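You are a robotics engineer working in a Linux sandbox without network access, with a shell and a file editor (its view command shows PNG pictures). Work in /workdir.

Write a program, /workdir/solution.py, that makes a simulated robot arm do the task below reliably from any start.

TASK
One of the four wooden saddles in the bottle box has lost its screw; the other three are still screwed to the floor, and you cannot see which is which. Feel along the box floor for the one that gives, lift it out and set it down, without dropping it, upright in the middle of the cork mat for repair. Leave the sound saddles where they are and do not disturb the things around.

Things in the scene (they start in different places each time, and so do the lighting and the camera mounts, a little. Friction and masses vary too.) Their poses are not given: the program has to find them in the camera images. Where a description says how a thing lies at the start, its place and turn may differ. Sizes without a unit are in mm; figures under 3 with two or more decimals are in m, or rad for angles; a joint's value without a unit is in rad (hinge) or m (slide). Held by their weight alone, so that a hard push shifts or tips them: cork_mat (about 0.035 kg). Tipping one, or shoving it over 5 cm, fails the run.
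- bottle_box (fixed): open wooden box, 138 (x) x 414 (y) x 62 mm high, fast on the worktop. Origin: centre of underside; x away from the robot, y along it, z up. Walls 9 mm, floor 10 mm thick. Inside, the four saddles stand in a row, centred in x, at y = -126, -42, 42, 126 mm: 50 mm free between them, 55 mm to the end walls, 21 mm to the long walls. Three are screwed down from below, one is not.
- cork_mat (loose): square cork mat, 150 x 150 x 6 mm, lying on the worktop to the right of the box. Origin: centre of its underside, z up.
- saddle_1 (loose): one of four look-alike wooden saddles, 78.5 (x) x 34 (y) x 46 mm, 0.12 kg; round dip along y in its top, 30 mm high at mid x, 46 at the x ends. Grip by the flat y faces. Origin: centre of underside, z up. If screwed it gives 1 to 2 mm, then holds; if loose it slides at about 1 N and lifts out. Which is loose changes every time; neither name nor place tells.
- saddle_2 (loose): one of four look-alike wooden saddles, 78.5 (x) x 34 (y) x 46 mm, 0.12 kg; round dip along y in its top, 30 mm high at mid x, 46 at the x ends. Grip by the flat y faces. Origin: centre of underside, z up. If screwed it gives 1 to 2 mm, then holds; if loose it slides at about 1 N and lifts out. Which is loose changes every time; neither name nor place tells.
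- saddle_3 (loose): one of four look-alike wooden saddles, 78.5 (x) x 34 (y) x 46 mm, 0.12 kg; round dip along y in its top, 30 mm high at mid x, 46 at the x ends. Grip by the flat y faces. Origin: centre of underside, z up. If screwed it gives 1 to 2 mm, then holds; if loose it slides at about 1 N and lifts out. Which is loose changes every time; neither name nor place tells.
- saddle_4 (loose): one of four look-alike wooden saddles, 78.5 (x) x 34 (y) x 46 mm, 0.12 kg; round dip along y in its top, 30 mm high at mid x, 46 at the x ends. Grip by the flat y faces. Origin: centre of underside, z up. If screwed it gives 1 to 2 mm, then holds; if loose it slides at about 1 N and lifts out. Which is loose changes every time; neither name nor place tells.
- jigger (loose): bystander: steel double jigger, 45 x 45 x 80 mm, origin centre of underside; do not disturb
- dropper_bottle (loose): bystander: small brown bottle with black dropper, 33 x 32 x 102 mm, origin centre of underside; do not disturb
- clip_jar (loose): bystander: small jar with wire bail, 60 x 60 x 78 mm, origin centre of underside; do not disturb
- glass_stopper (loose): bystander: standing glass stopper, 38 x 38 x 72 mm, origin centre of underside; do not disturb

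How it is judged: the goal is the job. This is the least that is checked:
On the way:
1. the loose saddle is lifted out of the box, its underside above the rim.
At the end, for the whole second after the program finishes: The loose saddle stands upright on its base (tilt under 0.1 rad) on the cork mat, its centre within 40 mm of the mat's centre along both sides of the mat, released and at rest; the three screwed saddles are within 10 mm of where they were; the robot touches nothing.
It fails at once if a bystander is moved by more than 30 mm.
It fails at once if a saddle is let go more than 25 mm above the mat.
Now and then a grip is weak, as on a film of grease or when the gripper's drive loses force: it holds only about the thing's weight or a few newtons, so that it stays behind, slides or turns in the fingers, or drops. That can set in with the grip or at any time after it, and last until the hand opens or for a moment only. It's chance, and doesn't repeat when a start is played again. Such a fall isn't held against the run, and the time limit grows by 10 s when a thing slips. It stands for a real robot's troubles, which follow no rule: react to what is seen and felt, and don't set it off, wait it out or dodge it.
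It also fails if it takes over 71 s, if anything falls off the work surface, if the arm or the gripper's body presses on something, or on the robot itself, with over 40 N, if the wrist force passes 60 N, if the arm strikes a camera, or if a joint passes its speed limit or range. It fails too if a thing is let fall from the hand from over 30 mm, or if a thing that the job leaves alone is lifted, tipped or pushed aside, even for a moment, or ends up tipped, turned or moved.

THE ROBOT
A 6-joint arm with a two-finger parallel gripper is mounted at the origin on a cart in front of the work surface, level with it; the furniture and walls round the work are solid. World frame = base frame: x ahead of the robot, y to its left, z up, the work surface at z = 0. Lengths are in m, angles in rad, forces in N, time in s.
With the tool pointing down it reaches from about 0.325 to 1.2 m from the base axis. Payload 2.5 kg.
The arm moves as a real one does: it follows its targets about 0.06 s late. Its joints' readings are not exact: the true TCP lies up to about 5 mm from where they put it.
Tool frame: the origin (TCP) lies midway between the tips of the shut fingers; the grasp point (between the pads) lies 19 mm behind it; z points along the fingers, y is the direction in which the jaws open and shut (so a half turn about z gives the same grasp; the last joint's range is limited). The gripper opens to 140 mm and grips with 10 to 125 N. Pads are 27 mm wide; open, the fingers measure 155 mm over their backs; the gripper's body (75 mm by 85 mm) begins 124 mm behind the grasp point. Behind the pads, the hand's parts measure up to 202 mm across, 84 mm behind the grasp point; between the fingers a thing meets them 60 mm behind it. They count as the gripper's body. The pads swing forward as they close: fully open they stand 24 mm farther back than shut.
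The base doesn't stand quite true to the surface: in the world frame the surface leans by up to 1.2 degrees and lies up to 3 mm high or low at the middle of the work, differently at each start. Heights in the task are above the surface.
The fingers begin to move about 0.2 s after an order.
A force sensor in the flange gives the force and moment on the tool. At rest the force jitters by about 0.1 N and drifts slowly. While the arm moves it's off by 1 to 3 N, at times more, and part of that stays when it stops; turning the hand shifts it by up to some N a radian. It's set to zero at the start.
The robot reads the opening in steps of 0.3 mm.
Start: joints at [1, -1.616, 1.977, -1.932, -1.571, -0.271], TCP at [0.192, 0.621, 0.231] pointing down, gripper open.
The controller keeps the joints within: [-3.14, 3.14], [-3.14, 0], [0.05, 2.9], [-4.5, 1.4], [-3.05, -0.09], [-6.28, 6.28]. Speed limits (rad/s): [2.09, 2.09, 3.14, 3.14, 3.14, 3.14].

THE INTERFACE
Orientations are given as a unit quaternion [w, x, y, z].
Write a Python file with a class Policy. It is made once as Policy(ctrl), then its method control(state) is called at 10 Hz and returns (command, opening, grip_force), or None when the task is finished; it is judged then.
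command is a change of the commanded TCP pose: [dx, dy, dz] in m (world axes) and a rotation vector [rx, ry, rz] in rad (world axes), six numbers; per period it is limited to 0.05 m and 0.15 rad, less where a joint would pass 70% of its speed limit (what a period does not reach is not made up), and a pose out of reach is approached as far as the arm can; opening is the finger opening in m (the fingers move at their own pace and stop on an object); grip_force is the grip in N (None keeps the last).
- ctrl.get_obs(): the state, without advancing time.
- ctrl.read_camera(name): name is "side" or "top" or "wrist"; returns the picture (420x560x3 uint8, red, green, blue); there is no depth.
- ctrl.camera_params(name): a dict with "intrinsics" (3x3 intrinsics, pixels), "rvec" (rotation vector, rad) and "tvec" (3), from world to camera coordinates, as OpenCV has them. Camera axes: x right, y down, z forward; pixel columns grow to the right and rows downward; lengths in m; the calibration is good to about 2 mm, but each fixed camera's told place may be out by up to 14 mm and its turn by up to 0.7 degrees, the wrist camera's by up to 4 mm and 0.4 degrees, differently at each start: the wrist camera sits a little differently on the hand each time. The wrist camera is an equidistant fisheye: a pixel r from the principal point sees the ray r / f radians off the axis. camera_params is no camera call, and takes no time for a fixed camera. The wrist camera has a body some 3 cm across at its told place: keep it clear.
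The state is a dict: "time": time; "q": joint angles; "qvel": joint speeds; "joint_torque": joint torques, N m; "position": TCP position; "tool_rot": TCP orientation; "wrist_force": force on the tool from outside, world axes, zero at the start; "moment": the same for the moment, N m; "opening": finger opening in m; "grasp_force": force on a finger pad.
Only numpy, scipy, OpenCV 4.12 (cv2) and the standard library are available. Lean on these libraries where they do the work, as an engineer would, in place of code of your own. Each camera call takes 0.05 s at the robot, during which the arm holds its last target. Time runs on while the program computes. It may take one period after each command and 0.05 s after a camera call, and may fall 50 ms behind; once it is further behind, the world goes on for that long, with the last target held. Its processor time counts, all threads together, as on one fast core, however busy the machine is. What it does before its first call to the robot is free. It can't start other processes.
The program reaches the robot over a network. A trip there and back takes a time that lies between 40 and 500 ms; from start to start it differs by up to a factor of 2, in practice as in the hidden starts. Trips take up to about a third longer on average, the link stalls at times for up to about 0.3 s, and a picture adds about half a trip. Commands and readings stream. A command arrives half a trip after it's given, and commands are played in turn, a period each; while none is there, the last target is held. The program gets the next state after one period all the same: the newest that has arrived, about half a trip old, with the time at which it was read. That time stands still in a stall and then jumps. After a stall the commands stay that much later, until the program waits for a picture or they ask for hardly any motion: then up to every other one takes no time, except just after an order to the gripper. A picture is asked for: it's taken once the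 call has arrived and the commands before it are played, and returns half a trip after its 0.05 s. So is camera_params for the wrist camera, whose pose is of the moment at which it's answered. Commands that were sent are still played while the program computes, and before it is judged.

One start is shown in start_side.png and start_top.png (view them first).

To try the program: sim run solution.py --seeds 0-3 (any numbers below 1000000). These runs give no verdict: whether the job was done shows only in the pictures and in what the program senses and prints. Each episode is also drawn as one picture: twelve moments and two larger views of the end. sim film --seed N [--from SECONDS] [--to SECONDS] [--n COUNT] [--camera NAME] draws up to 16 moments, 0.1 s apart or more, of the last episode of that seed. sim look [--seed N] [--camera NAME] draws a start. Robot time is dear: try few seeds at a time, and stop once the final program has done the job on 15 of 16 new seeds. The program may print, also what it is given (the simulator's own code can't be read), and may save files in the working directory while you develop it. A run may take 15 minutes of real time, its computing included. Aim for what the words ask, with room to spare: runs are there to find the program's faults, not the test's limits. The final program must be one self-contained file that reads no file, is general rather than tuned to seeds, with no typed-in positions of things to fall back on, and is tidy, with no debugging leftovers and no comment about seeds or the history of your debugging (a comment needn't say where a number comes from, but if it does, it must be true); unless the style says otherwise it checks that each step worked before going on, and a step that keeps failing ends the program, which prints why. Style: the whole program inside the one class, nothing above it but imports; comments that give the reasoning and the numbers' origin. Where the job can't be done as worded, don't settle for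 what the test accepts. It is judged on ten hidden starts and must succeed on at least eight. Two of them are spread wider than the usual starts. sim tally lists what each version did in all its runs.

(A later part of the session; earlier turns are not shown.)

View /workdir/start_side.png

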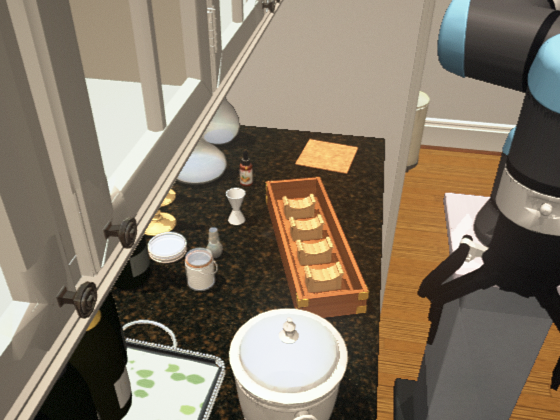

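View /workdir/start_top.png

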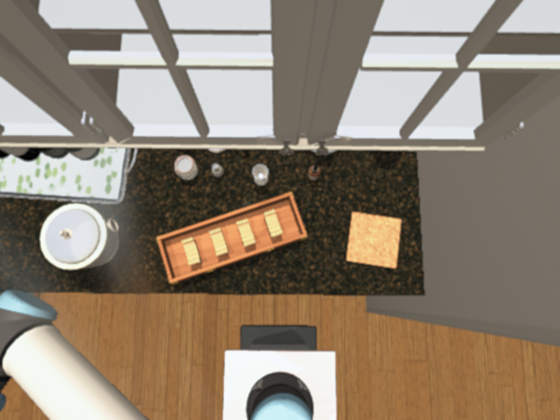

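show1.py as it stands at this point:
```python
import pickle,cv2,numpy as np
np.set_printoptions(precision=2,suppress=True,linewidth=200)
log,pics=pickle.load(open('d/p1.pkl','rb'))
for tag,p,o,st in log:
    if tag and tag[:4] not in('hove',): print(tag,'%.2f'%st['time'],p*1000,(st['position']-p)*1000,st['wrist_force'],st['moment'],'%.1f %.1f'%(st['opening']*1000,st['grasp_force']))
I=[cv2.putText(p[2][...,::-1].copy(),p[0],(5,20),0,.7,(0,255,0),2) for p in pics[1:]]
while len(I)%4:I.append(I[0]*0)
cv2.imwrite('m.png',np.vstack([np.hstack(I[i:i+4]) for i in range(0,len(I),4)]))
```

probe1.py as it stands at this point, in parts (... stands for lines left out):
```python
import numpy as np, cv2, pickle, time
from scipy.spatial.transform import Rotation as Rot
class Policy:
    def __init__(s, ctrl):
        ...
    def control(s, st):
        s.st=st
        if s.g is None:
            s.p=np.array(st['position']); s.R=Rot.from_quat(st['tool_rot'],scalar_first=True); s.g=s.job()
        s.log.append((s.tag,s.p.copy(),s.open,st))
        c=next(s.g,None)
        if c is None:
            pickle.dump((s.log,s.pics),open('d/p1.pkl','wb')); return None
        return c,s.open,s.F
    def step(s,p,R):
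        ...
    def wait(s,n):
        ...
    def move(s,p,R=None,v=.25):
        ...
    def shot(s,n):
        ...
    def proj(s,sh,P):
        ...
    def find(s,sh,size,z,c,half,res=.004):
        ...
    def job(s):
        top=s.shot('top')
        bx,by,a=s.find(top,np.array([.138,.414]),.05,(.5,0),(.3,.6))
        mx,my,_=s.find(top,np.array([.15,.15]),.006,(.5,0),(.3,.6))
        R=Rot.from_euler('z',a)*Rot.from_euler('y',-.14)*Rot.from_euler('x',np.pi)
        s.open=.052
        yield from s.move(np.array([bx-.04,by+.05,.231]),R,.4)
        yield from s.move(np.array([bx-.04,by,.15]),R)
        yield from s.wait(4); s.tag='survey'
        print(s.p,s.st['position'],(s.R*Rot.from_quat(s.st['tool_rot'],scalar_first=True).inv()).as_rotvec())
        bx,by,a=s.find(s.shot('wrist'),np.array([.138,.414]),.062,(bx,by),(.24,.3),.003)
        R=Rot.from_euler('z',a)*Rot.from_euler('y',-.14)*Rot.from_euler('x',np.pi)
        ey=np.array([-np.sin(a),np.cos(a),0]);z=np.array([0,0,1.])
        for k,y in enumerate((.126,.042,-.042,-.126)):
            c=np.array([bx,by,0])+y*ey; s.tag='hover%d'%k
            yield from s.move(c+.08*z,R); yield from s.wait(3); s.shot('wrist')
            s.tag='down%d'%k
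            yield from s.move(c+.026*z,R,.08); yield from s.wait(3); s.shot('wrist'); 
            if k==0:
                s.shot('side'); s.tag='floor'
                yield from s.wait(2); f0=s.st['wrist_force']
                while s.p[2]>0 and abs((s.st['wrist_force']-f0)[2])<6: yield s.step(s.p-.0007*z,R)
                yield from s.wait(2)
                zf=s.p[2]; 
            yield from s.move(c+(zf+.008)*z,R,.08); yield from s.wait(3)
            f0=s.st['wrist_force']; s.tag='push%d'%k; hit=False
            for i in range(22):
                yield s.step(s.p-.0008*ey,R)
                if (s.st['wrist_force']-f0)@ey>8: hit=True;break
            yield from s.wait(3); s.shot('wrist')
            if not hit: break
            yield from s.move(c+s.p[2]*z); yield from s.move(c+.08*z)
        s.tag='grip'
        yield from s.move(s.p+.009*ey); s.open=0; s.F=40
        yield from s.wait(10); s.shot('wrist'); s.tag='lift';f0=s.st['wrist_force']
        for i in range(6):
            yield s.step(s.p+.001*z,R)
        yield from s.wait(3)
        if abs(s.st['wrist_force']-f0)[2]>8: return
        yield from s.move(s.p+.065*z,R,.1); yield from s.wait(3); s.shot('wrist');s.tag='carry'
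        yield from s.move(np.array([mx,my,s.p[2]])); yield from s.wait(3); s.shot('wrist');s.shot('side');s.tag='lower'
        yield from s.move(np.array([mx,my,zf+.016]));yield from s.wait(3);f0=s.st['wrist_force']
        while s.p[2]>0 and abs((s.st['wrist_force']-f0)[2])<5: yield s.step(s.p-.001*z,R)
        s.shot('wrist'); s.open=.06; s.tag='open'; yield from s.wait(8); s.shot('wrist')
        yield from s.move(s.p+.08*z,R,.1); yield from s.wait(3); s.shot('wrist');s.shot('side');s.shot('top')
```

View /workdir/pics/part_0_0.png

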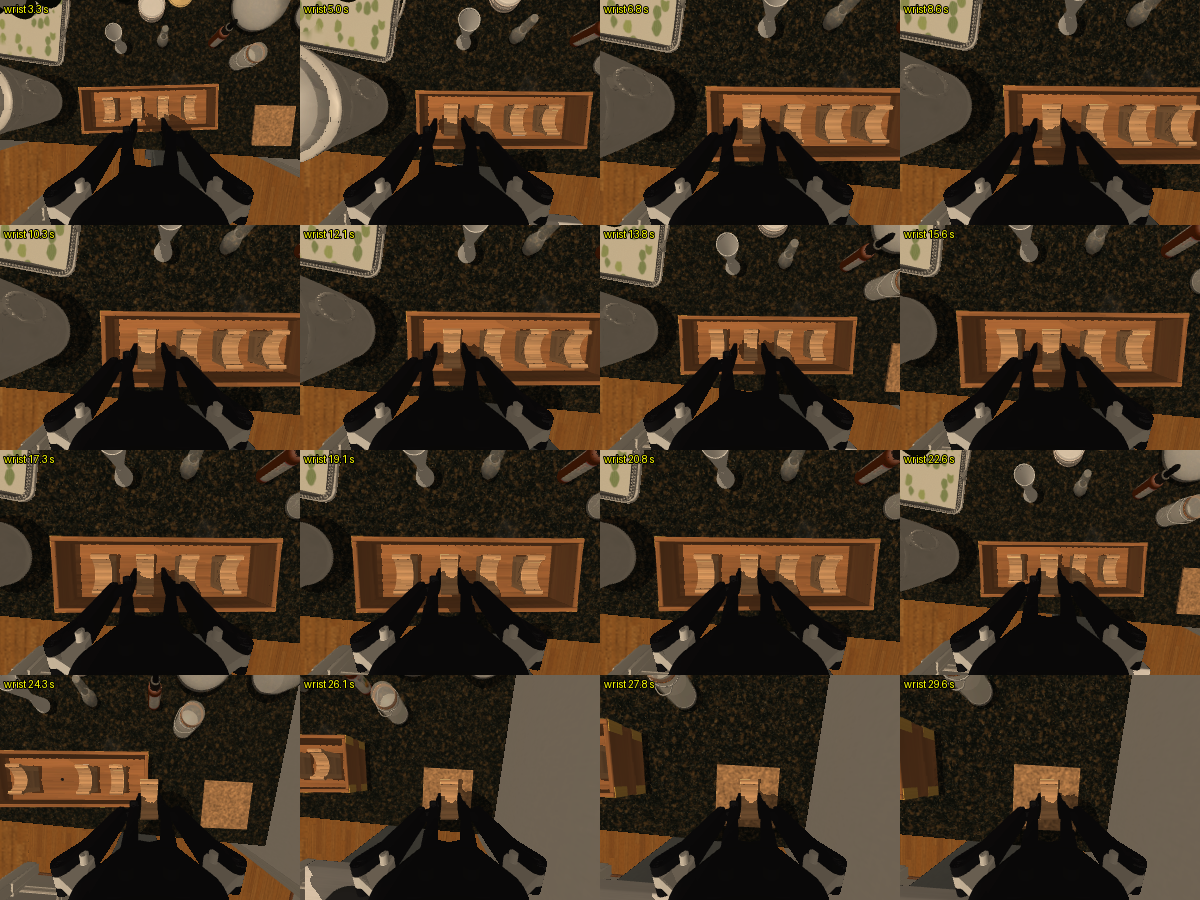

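```bash
cd /workdir; python3 - <<'E'
s=open('probe1.py').read()
s=s.replace("s.p-.001*z,R)\n        s.shot","s.p-.0004*z,R)\n        yield from s.wait(3); s.shot").replace("zf+.016","zf+.011").replace("s.p-.0007*z","s.p-.0005*z").replace("c+.026*z","c+.02*z")
s=s.replace("bx-.04,by,.15","bx-.08,by,.13").replace("bx-.04,by+","bx-.08,by+")
s=s.replace("        if c is None:\n            pickle.dump((s.log,s.pics),open('d/p1.pkl','wb')); return None","        if c is None or len(s.log)%20==0: pickle.dump((s.log,s.pics),open('d/p1.pkl','wb'))\n        if c is None: return None")
open('probe1.py','w').write(s)
E
sim run probe1.py --seeds 2;python3 show1.py > o.txt; wc o.txt; head -c 29000 o.txt
```

View /workdir/m.png

```text
seed 2: ran (49.08 s, 0.14 s of it while the program computed)
  peaks (forces smoothed over 0.04 s; joint_speed as a share of its limit): {'wrist_N': 32.2, 'joint_speed': 0.42}
  printed:
    top [0.71  0.54  0.084 0.017]
    top [ 0.849  0.524 -0.292 -0.052]
    [0.46  0.084 0.13 ] [0.45999966 0.08399179 0.12999332] [-9.77471277e-06 -5.96103438e-06  3.91103550e-05]
    wrist [0.807 0.519 0.102 0.017]
seed 2 drawn, picture: /workdir/pics/film_4_2.png
1 run
  336  6156 34825 o.txt
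down0 5.67 [516.8  227.98  78.98] [ 0.01 -0.    1.03] [-1.46 -1.48  0.27] [ 0.01  0.31 -0.01] 52.1 0.0
down0 5.77 [516.8  227.98  75.98] [0.07 0.   3.45] [-1.4  -1.7   0.82] [-0.    0.31 -0.01] 52.1 0.0
down0 5.87 [516.8  227.98  71.21] [0.12 0.01 6.01] [-1.52 -1.77  0.49] [ 0.01  0.31 -0.01] 52.1 0.0
down0 5.97 [516.8  227.98  65.  ] [0.12 0.02 8.13] [-1.63 -0.59  0.32] [ 0.    0.31 -0.02] 52.1 0.0
down0 6.08 [516.8  227.98  57.76] [0.09 0.01 9.1 ] [-1.69 -0.8   0.89] [-0.01  0.32 -0.01] 52.1 0.0
down0 6.17 [516.8  227.98  50.  ] [0.08 0.02 9.92] [-1.05 -0.45  0.57] [-0.    0.32 -0.02] 52.1 0.0
down0 6.28 [516.8  227.98  42.24] [ 0.06  0.02 10.04] [-1.04 -1.99 -0.26] [ 0.02  0.32 -0.01] 52.1 0.0
down0 6.38 [516.8  227.98  35.  ] [0.03 0.01 9.47] [-1.46 -0.27 -0.05] [ 0.01  0.31 -0.01] 52.1 0.0
down0 6.47 [516.8  227.98  28.79] [-0.01  0.    8.26] [-1.43 -0.68 -0.05] [ 0.02  0.31 -0.02] 52.1 0.0
down0 6.58 [516.8  227.98  24.02] [-0.02 -0.    6.51] [-0.82 -1.09 -0.7 ] [ 0.01  0.31 -0.01] 52.1 0.0
down0 6.67 [516.8  227.98  21.02] [-0.04 -0.01  4.34] [-1.11 -0.86 -0.47] [ 0.02  0.31 -0.01] 52.1 0.0
down0 6.77 [516.8  227.98  20.  ] [-0.08 -0.01  2.03] [-0.11 -0.68 -0.39] [ 0.01  0.32 -0.  ] 52.1 0.0
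down0 6.88 [516.8  227.98  20.  ] [-0.08 -0.    0.18] [-0.87 -0.97  0.74] [-0.    0.31 -0.01] 52.1 0.0
down0 6.97 [516.8  227.98  20.  ] [-0.06  0.   -0.08] [-1.03 -0.83  0.21] [ 0.    0.32 -0.01] 52.1 0.0
down0 7.08 [516.8  227.98  20.  ] [ 0.01 -0.   -0.01] [-0.9  -0.62  0.31] [ 0.01  0.31 -0.01] 52.1 0.0
floor 7.59 [516.8  227.98  20.  ] [0.01 0.   0.01] [-1.44 -0.64  0.53] [-0.01  0.31 -0.01] 52.1 0.0
floor 7.68 [516.8  227.98  20.  ] [0. 0. 0.] [-1.27 -1.19  0.36] [-0.    0.32 -0.02] 52.1 0.0
floor 7.79 [516.8  227.98  19.5 ] [0.01 0.01 0.51] [-1.34 -0.68  0.5 ] [-0.    0.32 -0.01] 52.1 0.0
floor 7.88 [516.8  227.98  19.  ] [0.03 0.   0.72] [-1.48 -1.26  0.26] [ 0.    0.31 -0.02] 52.1 0.0
floor 7.99 [516.8  227.98  18.5 ] [0.01 0.01 0.65] [-1.43 -1.04  0.32] [ 0.    0.32 -0.01] 52.1 0.0
floor 8.08 [516.8  227.98  18.  ] [0.01 0.01 0.69] [-1.32 -0.58  0.78] [-0.    0.32 -0.02] 52.1 0.0
floor 8.19 [516.8  227.98  17.5 ] [-0.    0.01  0.65] [-0.79 -0.79  0.06] [-0.    0.31 -0.01] 52.1 0.0
floor 8.28 [516.8  227.98  17.  ] [-0.   -0.01  0.68] [-1.32 -0.86  0.45] [-0.    0.33 -0.02] 52.1 0.0
floor 8.38 [516.8  227.98  16.5 ] [0.01 0.   0.69] [-1.54 -1.1   0.61] [ 0.    0.32 -0.01] 52.1 0.0
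floor 8.48 [516.8  227.98  16.  ] [ 0.02 -0.    0.7 ] [-0.74 -1.14  0.22] [ 0.01  0.32 -0.01] 52.1 0.0
floor 8.58 [516.8  227.98  15.5 ] [ 0.02 -0.    0.7 ] [-1.19 -1.03 -0.33] [ 0.    0.32 -0.01] 52.1 0.0
floor 8.69 [516.8  227.98  15.  ] [0.02 0.01 0.67] [-1.48 -1.47  0.03] [ 0.01  0.31 -0.01] 52.1 0.0
floor 8.79 [516.8  227.98  14.5 ] [0.02 0.   0.65] [-0.92 -1.42  0.27] [ 0.01  0.31 -0.01] 52.1 0.0
floor 8.88 [516.8  227.98  14.  ] [0.01 0.   0.69] [-0.91 -1.31  0.07] [ 0.01  0.32 -0.01] 52.1 0.0
floor 8.98 [516.8  227.98  13.5 ] [0.02 0.02 0.71] [-0.74 -1.11  0.08] [ 0.01  0.32 -0.  ] 52.1 0.0
floor 9.09 [516.8  227.98  13.  ] [-0.01  0.01  0.64] [-1.09 -1.29  0.16] [0.01 0.32 0.  ] 52.1 0.0
floor 9.19 [516.8  227.98  12.5 ] [0.03 0.01 0.66] [-0.96 -1.27  0.09] [ 0.01  0.32 -0.01] 52.1 0.0
floor 9.29 [516.8  227.98  12.  ] [0.1  0.03 0.73] [-2.97 -1.59  4.54] [0.08 0.82 0.04] 52.1 2.4
floor 9.39 [516.8  227.98  11.5 ] [0.23 0.08 0.93] [-8.38 -2.2  15.4 ] [0.08 2.39 0.16] 52.1 7.6
floor 9.48 [516.8  227.98  11.5 ] [0.35 0.16 0.71] [-15.26  -3.06  26.52] [0.03 4.13 0.29] 52.1 13.2
floor 9.58 [516.8  227.98  11.5 ] [0.38 0.21 0.65] [-16.46  -3.9   28.74] [-0.11  4.64  0.32] 52.1 14.3
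floor 9.68 [516.8  227.98  15.5 ] [ 0.36  0.19 -3.34] [-16.06  -3.68  28.15] [-0.11  4.51  0.31] 52.1 13.9
floor 9.79 [516.8  227.98  19.5 ] [-0.04  0.01 -5.12] [-1.55 -1.13 -0.19] [ 0.01  0.33 -0.02] 52.1 0.0
floor 9.88 [516.8  227.98  19.5 ] [ 0.01  0.01 -1.47] [-1.09 -0.82 -1.22] [ 0.04  0.3  -0.01] 52.1 0.0
floor 9.99 [516.8  227.98  19.5 ] [0.2  0.05 0.23] [-1.31 -0.97 -0.46] [ 0.02  0.31 -0.02] 52.1 0.0
floor 10.08 [516.8  227.98  19.5 ] [0.04 0.01 0.07] [-1.16 -0.98 -0.43] [ 0.02  0.31 -0.02] 52.1 0.0
push0 10.18 [516.81 227.18  19.5 ] [0.   0.8  0.02] [-1.48 -1.43 -0.58] [ 0.02  0.32 -0.01] 52.1 0.0
push0 10.29 [516.83 226.38  19.5 ] [-0.01  1.12  0.01] [-1.25 -1.13 -1.15] [ 0.02  0.31 -0.01] 52.1 0.0
push0 10.39 [516.84 225.58  19.5 ] [0.   1.1  0.02] [-1.34 -0.64 -0.28] [ 0.02  0.32 -0.02] 52.1 0.0
push0 10.48 [516.86 224.78  19.5 ] [-0.04  1.16 -0.02] [-1.44 -1.06 -0.85] [ 0.02  0.31 -0.01] 52.1 0.0
push0 10.58 [516.87 223.98  19.5 ] [-0.01  1.17  0.01] [-0.94 -1.5  -0.56] [ 0.02  0.31 -0.01] 52.1 0.0
push0 10.68 [516.88 223.18  19.5 ] [-0.    1.17  0.01] [-1.18 -0.47 -0.55] [ 0.01  0.32 -0.  ] 52.1 0.0
push0 10.79 [516.9  222.38  19.5 ] [-0.01  1.1   0.01] [-1.15 -0.83 -0.2 ] [ 0.02  0.31 -0.01] 52.1 0.0
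push0 10.89 [516.91 221.58  19.5 ] [-0.01  1.09  0.  ] [-0.99 -1.15 -0.03] [ 0.02  0.31 -0.01] 52.1 0.0
push0 10.98 [516.93 220.78  19.5 ] [-0.01  1.16  0.01] [-0.92 -0.99 -0.38] [ 0.01  0.31 -0.01] 52.1 0.0
push0 11.08 [516.94 219.98  19.5 ] [-0.    1.16  0.01] [-0.96 -1.15  0.05] [ 0.01  0.32 -0.01] 52.1 0.0
push0 11.19 [516.95 219.18  19.5 ] [-0.01  1.1   0.02] [-1.09 -0.98  0.16] [ 0.01  0.32 -0.01] 52.1 0.0
push0 11.29 [516.97 218.38  19.5 ] [-0.01  1.11  0.01] [-1.19 -0.47  0.46] [ 0.    0.32 -0.01] 52.1 0.0
push0 11.39 [516.98 217.58  19.5 ] [0.01 1.1  0.03] [-1.69 -1.04  0.13] [ 0.01  0.31 -0.01] 52.1 0.0
push0 11.49 [517.   216.78  19.5 ] [-0.01  1.09  0.  ] [-1.6  -1.01 -0.2 ] [ 0.01  0.32 -0.01] 52.1 0.0
push0 11.59 [517.01 215.98  19.5 ] [-0.02  1.1   0.01] [-1.21 -0.57 -0.46] [ 0.04  0.31 -0.01] 52.1 0.1
push0 11.68 [517.02 215.18  19.5 ] [-0.02  1.19  0.01] [-1.35 -0.82 -0.62] [0.13 0.33 0.01] 52.1 0.2
push0 11.78 [517.04 214.38  19.5 ] [-0.02  1.2   0.  ] [-0.58 -0.51 -0.02] [0.18 0.31 0.02] 52.1 0.3
push0 11.89 [517.05 213.58  19.5 ] [-0.04  1.51 -0.  ] [ 0.47  7.7  -2.46] [ 2.96 -0.04  0.36] 52.1 4.3
push0 11.98 [517.05 213.58  19.5 ] [-0.03  1.2   0.02] [ 1.12 14.07 -3.16] [ 5.11 -0.22  0.63] 52.1 7.4
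push0 12.09 [517.05 213.58  19.5 ] [-0.03  1.13  0.04] [ 1.6  15.59 -3.54] [ 5.7  -0.27  0.71] 52.1 8.2
push0 12.18 [517.05 213.58  19.5 ] [-0.03  1.14  0.05] [ 1.61 15.56 -3.74] [ 5.62 -0.29  0.7 ] 52.1 8.1
push0 12.54 [516.99 217.18  19.5 ] [ 0.01 -2.43  0.03] [ 1.43 14.91 -3.51] [ 5.5  -0.28  0.69] 52.1 8.0
push0 12.64 [516.86 224.38  19.5 ] [ 0.11 -8.02 -0.  ] [-1.67 -2.31  0.67] [-0.11  0.32 -0.03] 52.1 0.0
push0 12.73 [516.8  227.98  19.5 ] [ 0.12 -6.32 -0.  ] [-0.47 -1.39 -0.16] [-0.01  0.31 -0.  ] 52.1 0.0
push0 12.84 [516.8  227.98  23.55] [ 0.05 -1.01 -4.01] [-1.05 -0.08  0.15] [ 0.12  0.28 -0.  ] 52.1 0.0
push0 12.93 [516.8  227.98  34.62] [ -0.18   0.08 -12.79] [-1.47 -1.57 -0.36] [ 0.03  0.32 -0.01] 52.1 0.0
push0 13.04 [516.8  227.98  49.75] [ -0.28  -0.02 -18.72] [-0.76 -0.59 -0.81] [0.04 0.29 0.  ] 52.1 0.0
push0 13.14 [516.8  227.98  64.87] [ -0.13  -0.02 -19.77] [-1.12 -0.72  0.2 ] [ 0.01  0.31 -0.01] 52.1 0.0
push0 13.24 [516.8  227.98  75.95] [  0.03   0.   -15.49] [-1.11 -0.9  -0.6 ] [-0.01  0.33 -0.02] 52.1 0.0
push0 13.34 [516.8  227.98  80.  ] [ 0.22  0.04 -7.  ] [-1.23 -1.25 -0.72] [-0.01  0.35 -0.02] 52.1 0.0
down1 14.69 [518.27 143.99  78.98] [0.01 0.01 1.04] [-0.69 -0.27 -0.21] [ 0.01  0.31 -0.01] 52.1 0.0
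down1 14.80 [518.27 143.99  75.98] [ 0.07 -0.01  3.35] [-1.58 -0.53 -0.26] [ 0.01  0.33 -0.03] 52.1 0.0
down1 14.90 [518.27 143.99  71.21] [0.09 0.   5.74] [-1.17 -0.67  0.19] [ 0.    0.33 -0.01] 52.1 0.0
down1 15.00 [518.27 143.99  65.  ] [0.12 0.   7.67] [-1.77 -0.45  0.41] [-0.    0.32 -0.02] 52.1 0.0
down1 15.10 [518.27 143.99  57.76] [ 0.11 -0.    9.13] [-2.51 -0.13  0.41] [ 0.01  0.32 -0.02] 52.1 0.0
down1 15.20 [518.27 143.99  50.  ] [ 0.09 -0.    9.92] [-1.04 -0.2  -0.12] [ 0.    0.32 -0.02] 52.1 0.0
down1 15.29 [518.27 143.99  42.24] [ 0.07  0.   10.69] [-1.51 -0.78  0.53] [ 0.01  0.31 -0.01] 52.1 0.0
down1 15.39 [518.27 143.99  35.  ] [ 0.05  0.01 10.12] [-1.31 -1.2   0.93] [-0.    0.32 -0.01] 52.1 0.0
down1 15.50 [518.27 143.99  28.79] [ 0.01 -0.    8.27] [-1.71 -0.15  0.27] [ 0.01  0.31 -0.02] 52.1 0.0
down1 15.59 [518.27 143.99  24.02] [-0.03  0.01  7.01] [-1.44 -0.89  0.32] [-0.    0.31 -0.02] 52.1 0.0
down1 15.70 [518.27 143.99  21.02] [-0.05  0.    4.29] [-0.89 -1.14  0.55] [ 0.01  0.3  -0.01] 52.1 0.0
down1 15.79 [518.27 143.99  20.  ] [-0.06 -0.01  2.06] [-1.87 -0.56  0.49] [-0.    0.32 -0.03] 52.1 0.0
down1 15.90 [518.27 143.99  20.  ] [-0.08 -0.01  0.19] [-1.12  0.09  0.25] [-0.    0.31 -0.01] 52.1 0.0
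down1 15.99 [518.27 143.99  20.  ] [-0.06 -0.01 -0.08] [-1.58 -0.46  0.59] [-0.    0.31 -0.02] 52.1 0.0
down1 16.10 [518.27 143.99  20.  ] [ 0.01 -0.01 -0.01] [-1.58 -0.33  0.69] [-0.01  0.31 -0.02] 52.1 0.0
down1 16.45 [518.27 143.99  19.75] [ 0.02 -0.    0.27] [-1.57 -0.49  0.7 ] [-0.01  0.31 -0.01] 52.1 0.0
down1 16.55 [518.27 143.99  19.5 ] [0.02 0.01 0.35] [-1.04 -0.58  0.7 ] [-0.    0.31 -0.02] 52.1 0.0
down1 16.65 [518.27 143.99  19.5 ] [0.01 0.01 0.09] [-1.54 -0.49  0.66] [-0.    0.31 -0.02] 52.1 0.0
down1 16.75 [518.27 143.99  19.5 ] [ 0. -0. -0.] [-1.41 -0.49  0.51] [ 0.    0.32 -0.02] 52.1 0.0
down1 16.79 [518.27 143.99  19.5 ] [0.01 0.   0.01] [-1.17 -0.66  0.38] [ 0.01  0.3  -0.02] 52.1 0.0
push1 16.95 [518.28 143.19  19.5 ] [-0.02  0.81  0.  ] [-1.41 -0.63  0.19] [-0.01  0.32 -0.02] 52.1 0.0
push1 17.05 [518.29 142.39  19.5 ] [-0.02  1.47  0.01] [-1.54 -0.59  0.48] [ 0.03  0.31 -0.02] 52.1 0.0
push1 17.15 [518.31 141.59  19.5 ] [-0.    1.52  0.02] [-1.75 -0.28  0.06] [ 0.01  0.31 -0.02] 52.1 0.0
push1 17.24 [518.32 140.79  19.5 ] [-0.01  1.56  0.  ] [-1.57 -0.63  0.03] [ 0.01  0.31 -0.02] 52.1 0.0
push1 17.34 [518.34 139.99  19.5 ] [-0.01  1.56  0.01] [-1.53 -0.28  0.27] [ 0.01  0.32 -0.02] 52.1 0.0
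push1 17.44 [518.35 139.19  19.5 ] [-0.04  1.57 -0.  ] [-1.55 -0.87 -0.83] [ 0.02  0.32 -0.02] 52.1 0.0
push1 17.55 [518.36 138.39  19.5 ] [-0.01  1.49  0.02] [-1.42 -0.49 -0.45] [ 0.01  0.31 -0.01] 52.1 0.0
push1 17.64 [518.38 137.59  19.5 ] [-0.    1.55  0.02] [-1.39 -0.88 -0.24] [ 0.01  0.31 -0.01] 52.1 0.0
push1 17.74 [518.39 136.79  19.5 ] [-0.    1.57  0.02] [-1.03 -1.03 -0.16] [ 0.    0.32 -0.01] 52.1 0.0
push1 17.85 [518.41 135.99  19.5 ] [-0.01  1.5   0.01] [-1.24 -0.86  0.05] [ 0.02  0.31 -0.02] 52.1 0.0
push1 17.95 [518.42 135.19  19.5 ] [-0.03  1.5   0.01] [-1.65 -0.88 -0.19] [ 0.01  0.32 -0.01] 52.1 0.0
push1 18.05 [518.43 134.4   19.5 ] [-0.01  1.5   0.01] [-0.95 -0.7   0.21] [ 0.02  0.33 -0.02] 52.1 0.0
push1 18.15 [518.45 133.6   19.5 ] [-0.02  1.5   0.01] [-1.19 -0.52 -0.22] [-0.    0.32 -0.02] 52.1 0.0
push1 18.25 [518.46 132.8   19.5 ] [-0.01  1.5   0.02] [-0.98 -0.13  0.86] [-0.01  0.31 -0.01] 52.1 0.0
push1 18.35 [518.48 132.    19.5 ] [-0.01  1.51  0.01] [-0.85 -0.41  0.29] [-0.    0.31 -0.01] 52.1 0.0
push1 18.45 [518.49 131.2   19.5 ] [-0.03  1.51  0.  ] [-1.24  0.02  0.26] [ 0.09  0.31 -0.  ] 52.1 0.1
push1 18.54 [518.5 130.4  19.5] [-0.03  1.57 -0.  ] [-1.48 -0.22 -0.19] [ 0.07  0.32 -0.  ] 52.1 0.1
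push1 18.64 [518.52 129.6   19.5 ] [-0.03  1.86 -0.  ] [-0.76  6.68 -0.25] [2.38 0.12 0.27] 52.1 3.4
push1 18.74 [518.53 128.8   19.5 ] [-0.04  2.33 -0.  ] [-0.02 13.46 -0.07] [ 4.74 -0.07  0.58] 52.1 6.7
push1 18.84 [518.53 128.8   19.5 ] [-0.03  2.03  0.  ] [ 0.85 20.13 -0.36] [ 7.13 -0.29  0.88] 52.1 10.2
push1 18.94 [518.53 128.8   19.5 ] [-0.04  1.78 -0.01] [ 1.48 25.89 -0.75] [ 9.01 -0.55  1.11] 52.1 13.0
push1 18.97 [518.53 128.8   19.5 ] [-0.02  1.8  -0.  ] [ 1.65 26.07 -0.93] [ 8.97 -0.59  1.1 ] 52.1 12.9
push1 19.56 [518.47 132.6   19.5 ] [ 0.02 -1.95 -0.02] [ 1.43 25.04 -1.15] [ 8.75 -0.6   1.07] 52.1 12.7
push1 19.65 [518.33 140.19  19.5 ] [ 0.13 -8.3  -0.01] [-1.08 -0.54 -0.5 ] [ 0.04  0.3  -0.02] 52.1 0.1
push1 19.76 [518.27 143.99  19.5 ] [ 0.15 -6.04  0.02] [-0.73 -1.04  0.31] [0.06 0.31 0.  ] 52.1 0.0
push1 19.85 [518.27 143.99  23.55] [ 0.04 -1.35 -4.03] [-1.81 -1.56 -0.42] [ 0.03  0.32 -0.01] 52.1 0.0
push1 19.96 [518.27 143.99  34.62] [ -0.18   0.11 -12.41] [-0.49  0.05 -1.31] [ 0.06  0.25 -0.  ] 52.1 0.0
push1 20.05 [518.27 143.99  49.75] [ -0.34   0.04 -19.67] [-1.51 -1.28 -0.55] [ 0.02  0.31 -0.02] 52.1 0.0
push1 20.16 [518.27 143.99  64.87] [ -0.14   0.01 -19.77] [-1.24 -0.63 -0.32] [ 0.    0.29 -0.02] 52.1 0.0
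push1 20.26 [518.27 143.99  75.95] [  0.04   0.01 -15.48] [-1.19 -0.84  0.24] [-0.01  0.33 -0.01] 52.1 0.0
push1 20.36 [518.27 143.99  80.  ] [ 0.22  0.   -7.01] [-1.89 -1.42 -0.5 ] [ 0.    0.35 -0.02] 52.1 0.0
down2 21.70 [519.73  60.01  78.98] [0.01 0.   1.03] [-1.51 -0.87  0.2 ] [ 0.01  0.32 -0.01] 52.1 0.0
down2 21.80 [519.73  60.01  75.98] [ 0.05 -0.    3.35] [-1.44 -1.   -0.16] [ 0.01  0.33 -0.02] 52.1 0.0
down2 21.89 [519.73  60.01  71.21] [ 0.11 -0.03  6.  ] [-0.52 -1.54  0.59] [ 0.02  0.31 -0.  ] 52.1 0.0
down2 22.00 [519.73  60.01  65.  ] [ 0.1  -0.    7.68] [-0.76 -1.47  0.17] [ 0.01  0.34 -0.01] 52.1 0.0
down2 22.09 [519.73  60.01  57.76] [ 0.12 -0.02  9.65] [-0.55 -1.26  0.44] [ 0.    0.31 -0.01] 52.1 0.0
down2 22.20 [519.73  60.01  50.  ] [ 0.08 -0.01  9.91] [-1.64 -0.48  0.69] [-0.    0.33 -0.01] 52.1 0.0
down2 22.29 [519.73  60.01  42.24] [ 0.06  0.   10.68] [-1.51 -0.78  0.35] [-0.    0.31 -0.02] 52.1 0.0
down2 22.39 [519.73  60.01  35.  ] [ 0.04  0.   10.12] [-0.54 -1.76  0.58] [ 0.01  0.32 -0.01] 52.1 0.0
down2 22.49 [519.73  60.01  28.79] [0.01 0.01 8.86] [-1.56 -0.95  0.18] [ 0.01  0.31 -0.01] 52.1 0.0
down2 22.59 [519.73  60.01  24.02] [-0.04  0.02  6.99] [-1.33 -1.75 -0.14] [ 0.01  0.31 -0.01] 52.1 0.0
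down2 22.69 [519.73  60.01  21.02] [-0.04  0.01  4.68] [-0.91 -1.   -0.12] [ 0.    0.32 -0.01] 52.1 0.0
down2 22.79 [519.73  60.01  20.  ] [-0.05  0.01  2.07] [-1.67 -1.21  0.58] [ 0.    0.31 -0.01] 52.1 0.0
down2 22.90 [519.73  60.01  20.  ] [-0.09  0.02  0.19] [-1.28 -0.76  0.31] [ 0.    0.3  -0.01] 52.1 0.0
down2 23.00 [519.73  60.01  20.  ] [-0.05  0.02 -0.07] [-1.41 -0.85  0.72] [ 0.01  0.31 -0.01] 52.1 0.0
down2 23.09 [519.73  60.01  20.  ] [ 0.01  0.   -0.  ] [-1.04 -0.74  0.52] [ 0.    0.31 -0.01] 52.1 0.0
down2 23.46 [519.73  60.01  19.75] [0.01 0.   0.26] [-1.36 -0.83  0.63] [-0.    0.32 -0.01] 52.1 0.0
down2 23.55 [519.73  60.01  19.5 ] [0.02 0.   0.36] [-1.35 -0.8   0.5 ] [-0.    0.31 -0.01] 52.1 0.0
down2 23.65 [519.73  60.01  19.5 ] [-0.01  0.02  0.09] [-1.04 -0.43  0.68] [-0.    0.3  -0.01] 52.1 0.0
down2 23.76 [519.73  60.01  19.5 ] [ 0.01 -0.    0.01] [-1.64 -0.51  0.69] [-0.01  0.31 -0.02] 52.1 0.0
down2 23.86 [519.73  60.01  19.5 ] [-0.   -0.01 -0.  ] [-1.61 -0.75  0.68] [-0.    0.32 -0.02] 52.1 0.0
push2 23.96 [519.75  59.21  19.5 ] [-0.01  0.79  0.01] [-1.14 -0.71  0.64] [ 0.01  0.31 -0.02] 52.1 0.0
push2 24.06 [519.76  58.41  19.5 ] [-0.01  1.06  0.  ] [-1.39 -0.91  0.88] [-0.    0.31 -0.01] 52.1 0.0
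push2 24.16 [519.77  57.61  19.5 ] [-0.01  1.05  0.01] [-1.13 -0.5   0.62] [-0.    0.32 -0.01] 52.1 0.0
push2 24.24 [519.79  56.81  19.5 ] [-0.01  1.17  0.01] [-0.92 -0.37  0.53] [ 0.    0.33 -0.01] 52.1 0.0
push2 24.36 [519.8   56.01  19.5 ] [0.   1.03 0.02] [-1.02 -0.86  0.27] [-0.01  0.32 -0.01] 52.1 0.0
push2 24.45 [519.82  55.21  19.5 ] [0.   1.15 0.02] [-0.98 -0.98  0.24] [0.01 0.32 0.  ] 52.1 0.0
push2 24.55 [519.83  54.41  19.5 ] [-0.    1.16  0.02] [-0.77 -0.81  0.26] [ 0.    0.32 -0.01] 52.1 0.0
push2 24.66 [519.84  53.61  19.5 ] [0.   1.1  0.02] [-1.02 -1.13  0.54] [ 0.01  0.32 -0.  ] 52.1 0.0
push2 24.76 [519.86  52.81  19.5 ] [-0.01  1.09  0.02] [-1.53 -0.78  0.05] [ 0.01  0.31 -0.02] 52.1 0.0
push2 24.86 [519.87  52.01  19.5 ] [-0.    1.09  0.02] [-1.27 -1.16  0.52] [ 0.    0.31 -0.01] 52.1 0.0
push2 24.95 [519.89  51.21  19.5 ] [-0.02  1.15  0.01] [-0.72 -0.68  0.35] [ 0.01  0.31 -0.01] 52.1 0.0
push2 25.06 [519.9   50.41  19.5 ] [-0.    1.1   0.02] [-1.24 -0.86 -0.29] [ 0.01  0.31 -0.01] 52.1 0.0
push2 25.15 [519.91  49.61  19.5 ] [-0.02  1.17  0.  ] [-0.99 -0.37 -0.68] [ 0.01  0.32 -0.01] 52.1 0.0
push2 25.26 [519.93  48.81  19.5 ] [-0.01  1.11  0.01] [-0.82 -0.55 -0.59] [ 0.02  0.32 -0.01] 52.1 0.0
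push2 25.35 [519.94  48.01  19.5 ] [-0.02  1.19 -0.  ] [-1.61 -0.48 -0.91] [0.12 0.32 0.01] 52.1 0.1
push2 25.46 [519.96  47.21  19.5 ] [-0.03  1.13 -0.  ] [-1.57 -0.37 -0.4 ] [ 0.09  0.32 -0.  ] 52.1 0.1
push2 25.55 [519.97  46.41  19.5 ] [-0.    1.37 -0.02] [-1.77  4.28  1.19] [1.87 0.19 0.21] 52.1 2.6
push2 25.66 [519.98  45.61  19.5 ] [-0.    1.81 -0.03] [-1.78 11.63  4.66] [4.5  0.28 0.56] 52.1 6.3
push2 25.76 [519.98  45.61  19.5 ] [ 0.01  1.5  -0.04] [-2.27 18.49  7.17] [6.97 0.36 0.9 ] 52.1 9.7
push2 25.86 [519.98  45.61  19.5 ] [ 0.01  1.46 -0.04] [-1.84 19.47  6.83] [7.31 0.26 0.93] 52.1 10.2
push2 25.96 [519.98  45.61  19.5 ] [ 0.01  1.47 -0.05] [-1.78 19.43  6.8 ] [7.22 0.21 0.92] 52.1 10.1
push2 26.31 [519.92  49.21  19.5 ] [ 0.07 -2.09 -0.04] [-2.   18.49  6.88] [7.14 0.23 0.91] 52.1 10.1
push2 26.40 [519.8   56.41  19.5 ] [ 0.13 -8.06 -0.02] [-1.67 -1.18 -0.08] [-0.07  0.32 -0.03] 52.1 0.0
push2 26.51 [519.73  60.01  19.5 ] [ 0.16 -5.73  0.03] [-1.16 -0.94 -0.41] [ 0.07  0.3  -0.01] 52.1 0.0
push2 26.60 [519.73  60.01  23.55] [ 0.02 -1.28 -4.04] [-1.65 -1.43 -0.32] [ 0.04  0.32 -0.01] 52.1 0.0
push2 26.71 [519.73  60.01  34.62] [ -0.19   0.14 -12.42] [-0.92 -1.21 -1.06] [ 0.05  0.25 -0.01] 52.1 0.0
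push2 26.81 [519.73  60.01  49.75] [ -0.27   0.08 -18.69] [-1.96 -1.51  0.17] [ 0.02  0.27 -0.02] 52.1 0.0
push2 26.91 [519.73  60.01  64.87] [ -0.14   0.04 -19.77] [-1.38 -0.75 -1.09] [ 0.02  0.3  -0.02] 52.1 0.0
push2 27.01 [519.73  60.01  75.95] [  0.04   0.   -15.48] [-1.79 -0.55 -0.79] [ 0.01  0.33 -0.01] 52.1 0.0
push2 27.10 [519.73  60.01  80.  ] [ 0.22 -0.03 -7.92] [-1.09 -0.06 -0.52] [ 0.02  0.29 -0.01] 52.1 0.0
down3 28.47 [521.2  -23.98  78.98] [0.   0.   1.01] [-1.14 -0.59 -0.51] [ 0.01  0.31 -0.01] 52.1 0.0
down3 28.56 [521.2  -23.98  75.98] [ 0.06 -0.01  3.84] [-0.66 -0.33  0.29] [ 0.01  0.3  -0.01] 52.1 0.0
down3 28.67 [521.2  -23.98  71.21] [ 0.11 -0.03  6.96] [-0.43 -1.    0.48] [-0.01  0.29 -0.01] 52.1 0.0
down3 28.77 [521.2  -23.98  65.  ] [ 0.13 -0.03  9.64] [-1.3  -0.66  0.99] [ 0.    0.3  -0.01] 52.1 0.0
down3 28.87 [521.2  -23.98  57.76] [ 0.12 -0.04 11.7 ] [-0.07 -0.61  0.22] [ 0.   0.3 -0. ] 52.1 0.0
down3 28.96 [521.2  -23.98  50.  ] [ 0.1  -0.03 13.53] [-1.67 -0.94  0.54] [ 0.    0.3  -0.02] 52.1 0.0
down3 29.06 [521.2  -23.98  42.24] [ 0.08 -0.01 13.91] [-0.92 -1.51  0.3 ] [ 0.    0.31 -0.02] 52.1 0.0
down3 29.17 [521.2  -23.98  35.  ] [ 0.04  0.   12.71] [-1.39 -0.96  0.26] [ 0.01  0.31 -0.01] 52.1 0.0
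down3 29.26 [521.2  -23.98  28.79] [ 0.02  0.01 11.91] [-1.57 -0.7   0.44] [ 0.01  0.32 -0.03] 52.1 0.0
down3 29.36 [521.2  -23.98  24.02] [-0.02  0.02  9.63] [-1.   -0.78  0.19] [-0.    0.32 -0.02] 52.1 0.0
down3 29.47 [521.2  -23.98  21.02] [-0.07  0.05  6.28] [-0.55 -1.46  0.3 ] [ 0.01  0.33 -0.01] 52.1 0.0
down3 29.57 [521.2  -23.98  20.  ] [-0.08  0.04  3.05] [-1.38 -0.63 -0.29] [ 0.01  0.31 -0.02] 52.1 0.0
down3 29.67 [521.2  -23.98  20.  ] [-0.11  0.05  0.62] [-1.33 -1.13 -0.21] [ 0.01  0.32 -0.01] 52.1 0.0
down3 29.77 [521.2  -23.98  20.  ] [-0.08  0.04 -0.09] [-1.48 -0.95  0.13] [ 0.01  0.32 -0.02] 52.1 0.0
down3 29.87 [521.2  -23.98  20.  ] [-0.02  0.01 -0.03] [-1.56 -1.14  0.21] [ 0.01  0.3  -0.01] 52.1 0.0
down3 30.26 [521.2  -23.98  19.75] [ 0.01 -0.    0.26] [-1.5  -0.92 -0.04] [ 0.02  0.31 -0.02] 52.1 0.0
down3 30.36 [521.2  -23.98  19.5 ] [ 0.04 -0.01  0.36] [-1.67 -1.12  0.33] [ 0.    0.31 -0.02] 52.1 0.0
down3 30.46 [521.2  -23.98  19.5 ] [0.01 0.   0.1 ] [-1.97 -1.15  0.02] [ 0.01  0.3  -0.01] 52.1 0.0
down3 30.55 [521.2  -23.98  19.5 ] [ 0.01 -0.    0.01] [-1.47 -0.97  0.09] [ 0.02  0.31 -0.01] 52.1 0.0
down3 30.65 [521.2  -23.98  19.5 ] [-0.01  0.01 -0.01] [-1.89 -1.13  0.25] [ 0.01  0.31 -0.02] 52.1 0.0
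push3 30.76 [521.21 -24.78  19.5 ] [0.01 0.79 0.02] [-1.37 -0.99  0.11] [ 0.01  0.3  -0.02] 52.1 0.0
push3 30.85 [521.23 -25.58  19.5 ] [-0.03  1.19  0.  ] [-1.63 -1.03 -0.13] [ 0.01  0.31 -0.02] 52.1 0.0
push3 30.95 [521.24 -26.38  19.5 ] [0.   1.16 0.02] [-1.35 -1.31 -0.13] [ 0.02  0.31 -0.02] 52.1 0.0
push3 31.06 [521.25 -27.18  19.5 ] [-0.02  1.1   0.  ] [-0.93 -1.12  0.02] [ 0.01  0.31 -0.01] 52.1 0.0
push3 31.16 [521.27 -27.98  19.5 ] [-0.01  1.11  0.01] [-1.21 -0.84 -0.04] [ 0.01  0.31 -0.01] 52.1 0.0
push3 31.25 [521.28 -28.78  19.5 ] [-0.01  1.16  0.01] [-1.15 -1.01 -0.25] [ 0.02  0.31 -0.01] 52.1 0.0
push3 31.36 [521.3  -29.58  19.5 ] [0.03 1.09 0.04] [-0.95 -1.03 -0.22] [ 0.02  0.31 -0.01] 52.1 0.0
push3 31.45 [521.31 -30.38  19.5 ] [-0.01  1.17  0.01] [-1.01 -0.26 -0.3 ] [ 0.01  0.31 -0.01] 52.1 0.0
push3 31.55 [521.32 -31.18  19.5 ] [0.   1.16 0.02] [-1.29 -0.28 -1.  ] [ 0.01  0.31 -0.01] 52.1 0.0
push3 31.66 [521.34 -31.98  19.5 ] [-0.01  1.1   0.01] [-1.11 -0.49  0.55] [ 0.    0.31 -0.01] 52.1 0.0
push3 31.75 [521.35 -32.78  19.5 ] [-0.01  1.17  0.  ] [-0.76 -1.04 -0.05] [ 0.    0.31 -0.01] 52.1 0.0
push3 31.85 [521.37 -33.58  19.5 ] [-0.    1.18  0.02] [-0.91  0.03 -0.4 ] [ 0.01  0.3  -0.01] 52.1 0.0
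push3 31.95 [521.38 -34.38  19.5 ] [-0.01  1.16  0.01] [-1.73 -0.44 -0.34] [ 0.01  0.3  -0.01] 52.1 0.0
push3 32.06 [521.39 -35.18  19.5 ] [0.01 1.09 0.02] [-1.48  0.29 -0.29] [ 0.01  0.31 -0.02] 52.1 0.0
push3 32.16 [521.41 -35.98  19.5 ] [-0.02  1.11  0.  ] [-1.12  0.09 -0.23] [0.12 0.31 0.01] 52.1 0.1
push3 32.26 [521.42 -36.78  19.5 ] [-0.02  1.11 -0.  ] [-1.31  0.06 -0.47] [0.11 0.32 0.01] 52.1 0.1
push3 32.36 [521.44 -37.58  19.5 ] [-0.04  1.13 -0.02] [-1.03 -0.22 -0.24] [0.09 0.31 0.  ] 52.1 0.1
push3 32.45 [521.45 -38.38  19.5 ] [-0.05  1.2  -0.02] [-1.78 -0.23 -0.13] [ 0.08  0.32 -0.01] 52.1 0.1
push3 32.48 [521.46 -39.18  19.5 ] [-0.03  1.8  -0.  ] [-1.85 -0.37 -0.02] [ 0.09  0.32 -0.01] 52.1 0.1
push3 32.65 [521.48 -39.98  19.5 ] [-0.03  1.59 -0.01] [-2.19 -0.57 -0.27] [ 0.12  0.31 -0.  ] 52.1 0.1
push3 32.75 [521.49 -40.78  19.5 ] [-0.04  1.74 -0.01] [-1.55 -0.65 -0.09] [ 0.08  0.32 -0.  ] 52.1 0.1
push3 32.86 [521.51 -41.58  19.5 ] [-0.04  1.68 -0.02] [-1.55 -0.17 -0.14] [ 0.08  0.31 -0.  ] 52.1 0.1
push3 32.95 [521.51 -41.58  19.5 ] [-0.03  0.92 -0.01] [-1.62 -0.37  0.  ] [ 0.07  0.31 -0.01] 52.1 0.1
push3 33.06 [521.51 -41.58  19.5 ] [-0.03  0.11 -0.02] [-1.37 -0.9   0.38] [ 0.03  0.32 -0.02] 52.1 0.1
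push3 33.15 [521.51 -41.58  19.5 ] [-0.01  0.01 -0.01] [-1.45 -0.62  0.14] [ 0.07  0.31 -0.01] 52.1 0.1
grip 33.58 [521.47 -39.33  19.5 ] [ 0.04 -2.21 -0.  ] [-1.65 -0.59  0.22] [ 0.01  0.33 -0.01] 52.1 0.1
grip 33.68 [521.39 -34.83  19.5 ] [ 0.13 -5.18  0.02] [-1.61 -1.84 -0.03] [-0.03  0.32 -0.01] 52.1 0.0
grip 33.78 [521.35 -32.58  19.5 ] [ 0.1  -3.62  0.03] [-1.9  -0.48  0.14] [ 0.04  0.31 -0.02] 52.1 0.0
grip 33.88 [521.35 -32.58  19.5 ] [ 0.01 -0.61  0.01] [-1.93 -1.14 -0.25] [ 0.07  0.3  -0.01] 52.1 0.0
grip 33.98 [521.35 -32.58  19.5 ] [-0.01  0.08  0.01] [-1.02 -1.99 -0.26] [ 0.03  0.31 -0.01] 52.1 0.0
grip 34.08 [521.35 -32.58  19.5 ] [0.02 0.04 0.02] [-1.04 -1.58 -0.37] [ 0.02  0.31 -0.01] 49.8 0.0
grip 34.18 [521.35 -32.58  19.5 ] [ 0.37 -0.17  0.33] [-1.18 -1.8   0.88] [-0.07  0.07 -0.04] 32.3 40.0
grip 34.28 [521.35 -32.58  19.5 ] [ 0.38 -0.15  0.31] [-1.1  -1.38  3.07] [-0.    0.03 -0.02] 32.3 40.1
grip 34.38 [521.35 -32.58  19.5 ] [ 0.37 -0.15  0.31] [-0.85 -1.74  3.05] [ 0.04  0.02 -0.02] 32.3 40.1
grip 34.47 [521.35 -32.58  19.5 ] [ 0.38 -0.16  0.32] [-0.65 -1.38  2.65] [ 0.05  0.03 -0.01] 32.3 40.1
grip 34.58 [521.35 -32.58  19.5 ] [ 0.37 -0.14  0.29] [-0.94 -1.31  2.7 ] [ 0.05  0.02 -0.01] 32.3 40.1
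grip 34.68 [521.35 -32.58  19.5 ] [ 0.37 -0.15  0.3 ] [-0.98 -1.72  2.67] [ 0.04  0.02 -0.02] 32.3 40.1
grip 34.78 [521.35 -32.58  19.5 ] [ 0.36 -0.15  0.31] [-1.02 -1.93  2.45] [ 0.04  0.02 -0.01] 32.3 40.1
lift 35.19 [521.35 -32.58  20.5 ] [ 0.36 -0.15 -0.7 ] [-0.85 -1.29  2.82] [ 0.04  0.01 -0.02] 32.3 40.1
lift 35.30 [521.35 -32.58  21.5 ] [-0.06  0.03 -1.33] [-1.26 -0.97 -1.98] [0.03 0.38 0.  ] 32.3 39.7
lift 35.40 [521.35 -32.58  22.5 ] [-0.08  0.03 -1.36] [-1.15 -1.39 -1.47] [ 0.03  0.36 -0.  ] 32.3 39.7
lift 35.50 [521.35 -32.58  23.5 ] [-0.08  0.05 -1.35] [-1.03 -0.85 -1.62] [ 0.02  0.37 -0.01] 32.3 39.7
lift 35.60 [521.35 -32.58  24.5 ] [-0.07  0.06 -1.34] [-0.97 -1.6  -1.54] [ 0.03  0.36 -0.01] 32.3 39.7
lift 35.69 [521.35 -32.58  25.5 ] [-0.09  0.05 -1.45] [-0.41 -0.86 -1.94] [0.02 0.37 0.  ] 32.3 39.7
lift 35.80 [521.35 -32.58  25.5 ] [-0.08  0.05 -0.44] [-0.68 -0.59 -1.33] [ 0.01  0.37 -0.  ] 32.3 39.7
lift 35.90 [521.35 -32.58  25.5 ] [-0.02  0.02  0.  ] [-0.72 -0.83 -1.36] [ 0.01  0.36 -0.  ] 32.3 39.7
lift 35.99 [521.35 -32.58  25.5 ] [-0.07  0.06 -0.05] [-0.4  -0.61 -1.5 ] [ 0.02  0.37 -0.  ] 32.3 39.7
lift 36.10 [521.35 -32.58  26.82] [-0.08  0.05 -1.38] [-0.34 -0.61 -1.35] [ 0.02  0.37 -0.01] 32.3 39.7
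lift 36.20 [521.35 -32.58  30.66] [-0.14  0.06 -4.46] [-0.86 -0.76 -1.54] [ 0.02  0.36 -0.01] 32.3 39.7
lift 36.30 [521.35 -32.58  36.72] [-0.2   0.09 -7.7 ] [-1.36 -0.77 -1.95] [ 0.03  0.36 -0.01] 32.3 39.7
lift 36.39 [521.35 -32.58  44.5 ] [ -0.19   0.09 -10.76] [-1.35 -0.43 -2.09] [ 0.02  0.36 -0.02] 32.3 39.7
lift 36.50 [521.35 -32.58  53.37] [ -0.16   0.09 -11.97] [-1.26 -0.86 -1.99] [ 0.01  0.36 -0.02] 32.3 39.7
lift 36.59 [521.35 -32.58  62.63] [ -0.14   0.07 -13.46] [-0.78 -0.88 -1.59] [ 0.03  0.35 -0.01] 32.3 39.7
lift 36.69 [521.35 -32.58  71.5 ] [ -0.08   0.04 -13.18] [-1.77 -0.56 -0.78] [ 0.02  0.35 -0.02] 32.3 39.7
lift 36.80 [521.35 -32.58  79.28] [ -0.05   0.02 -11.12] [-1.1  -0.68 -1.66] [ 0.02  0.36 -0.02] 32.3 39.7
lift 36.90 [521.35 -32.58  85.34] [-0.01  0.02 -8.94] [-1.43 -0.92 -1.85] [ 0.02  0.35 -0.01] 32.3 39.7
lift 37.00 [521.35 -32.58  89.18] [ 0.02  0.01 -6.03] [-0.96 -0.28 -1.37] [ 0.02  0.35 -0.01] 32.3 39.7
lift 37.09 [521.35 -32.58  90.5 ] [ 0.04  0.   -2.98] [-0.45 -0.69 -1.21] [ 0.02  0.36 -0.  ] 32.3 39.7
lift 37.20 [521.35 -32.58  90.5 ] [ 0.06 -0.01 -0.36] [-1.13 -1.   -1.54] [ 0.01  0.37 -0.  ] 32.3 39.7
lift 37.30 [521.35 -32.58  90.5 ] [0.02 0.01 0.05] [-1.02 -0.66 -1.33] [ 0.02  0.36 -0.  ] 32.3 39.7
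lift 37.40 [521.35 -32.58  90.5 ] [-0.06  0.04 -0.05] [-1.09  0.06 -1.31] [ 0.01  0.36 -0.01] 32.3 39.7
carry 37.94 [521.37 -34.79  90.5 ] [-0.09  2.25 -0.07] [-1.22 -0.31 -1.28] [ 0.02  0.36 -0.01] 32.3 39.7
carry 38.05 [521.44 -41.34  90.5 ] [-0.17  7.24 -0.1 ] [-0.71  0.13 -1.33] [ 0.11  0.35 -0.  ] 32.3 39.7
carry 38.15 [521.55 -52.01  90.5 ] [-0.23 12.7  -0.1 ] [-1.05  0.24 -0.98] [ 0.1   0.35 -0.01] 32.3 39.7
carry 38.25 [521.7  -66.43  90.5 ] [-0.26 17.66 -0.09] [-2.15 -0.46  0.26] [0.08 0.36 0.01] 32.3 39.7
carry 38.34 [521.88 -84.12  90.5 ] [-0.28 23.22 -0.08] [-1.17 -0.67 -0.28] [ 0.04  0.35 -0.01] 32.3 39.7
carry 38.45 [ 522.08 -104.47   90.5 ] [-0.31 25.6  -0.11] [-0.5  -0.52 -1.5 ] [ 0.06  0.35 -0.  ] 32.3 39.7
carry 38.55 [ 522.31 -126.79   90.5 ] [-0.3  28.29 -0.09] [-1.12  0.14 -1.27] [ 0.05  0.36 -0.  ] 32.3 39.7
carry 38.65 [ 522.55 -150.32   90.5 ] [-0.28 30.06 -0.06] [-1.03  0.57 -1.51] [ 0.03  0.36 -0.02] 32.3 39.7
carry 38.75 [ 522.8  -174.26   90.5 ] [-0.27 30.8  -0.05] [-1.88  0.25 -2.02] [ 0.02  0.36 -0.01] 32.3 39.7
carry 38.85 [ 523.04 -197.79   90.5 ] [-0.26 30.47 -0.03] [-1.   -1.18 -1.79] [ 0.    0.36 -0.  ] 32.3 39.7
carry 38.95 [ 523.27 -220.11   90.5 ] [-0.25 29.11 -0.03] [-0.51 -1.41 -0.89] [-0.01  0.36 -0.01] 32.3 39.7
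carry 39.04 [ 523.47 -240.46   90.5 ] [-0.24 28.62 -0.03] [-1.45 -1.06 -1.18] [ 0.02  0.34 -0.01] 32.3 39.7
carry 39.15 [ 523.65 -258.15   90.5 ] [-0.23 23.51 -0.05] [-1.08 -0.5  -1.55] [-0.02  0.36 -0.02] 32.3 39.7
carry 39.25 [ 523.8  -272.57   90.5 ] [-0.19 19.44 -0.03] [-1.83 -0.9  -0.83] [-0.03  0.36 -0.02] 32.3 39.7
carry 39.35 [ 523.91 -283.24   90.5 ] [-0.17 14.73 -0.05] [-0.22 -1.17 -0.59] [-0.04  0.36 -0.01] 32.3 39.7
carry 39.45 [ 523.98 -289.79   90.5 ] [-0.14  9.52 -0.07] [-0.71 -0.77 -1.23] [-0.04  0.36 -0.03] 32.3 39.7
carry 39.55 [ 524.  -292.    90.5] [-0.09  3.97 -0.06] [-0.97 -1.   -1.58] [-0.05  0.37 -0.02] 32.3 39.7
carry 39.65 [ 524.  -292.    90.5] [-0.05  0.51 -0.07] [-1.16 -1.02 -0.7 ] [-0.02  0.36 -0.02] 32.3 39.7
carry 39.75 [ 524.  -292.    90.5] [-0.06 -0.04 -0.09] [-0.76 -0.77 -0.9 ] [ 0.01  0.35 -0.01] 32.3 39.7
carry 39.85 [ 524.  -292.    90.5] [-0.05  0.03 -0.08] [-1.28 -0.73 -1.14] [ 0.01  0.35 -0.02] 32.3 39.7
lower 40.37 [ 524.   -292.     85.94] [-0.06  0.07  4.46] [-1.84 -0.56 -1.44] [ 0.05  0.4  -0.01] 32.3 39.7
lower 40.46 [ 524.  -292.    73.5] [ 0.1  -0.08 14.32] [-1.46 -0.08 -0.98] [ 0.01  0.35 -0.01] 32.3 39.7
lower 40.56 [ 524.  -292.    56.5] [ 0.25 -0.2  26.68] [-1.3  -1.43  1.51] [-0.05  0.26 -0.02] 32.3 39.7
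lower 40.67 [ 524.  -292.    39.5] [ 0.26 -0.25 29.26] [-0.56 -0.94  0.16] [ 0.01  0.33 -0.  ] 32.3 39.7
lower 40.76 [ 524.   -292.     27.06] [ 0.08 -0.05 25.91] [-0.99  0.94 -0.25] [ 0.01  0.37 -0.01] 32.3 39.7
lower 40.87 [ 524.  -292.    22.5] [-0.18  0.18 13.1 ] [-0.62 -0.79 -1.53] [ 0.03  0.41 -0.01] 32.3 39.7
lower 40.96 [ 524.  -292.    22.5] [-0.33  0.35  3.3 ] [-0.57 -0.73 -2.82] [0.05 0.44 0.01] 32.3 39.7
lower 41.07 [ 524.  -292.
```

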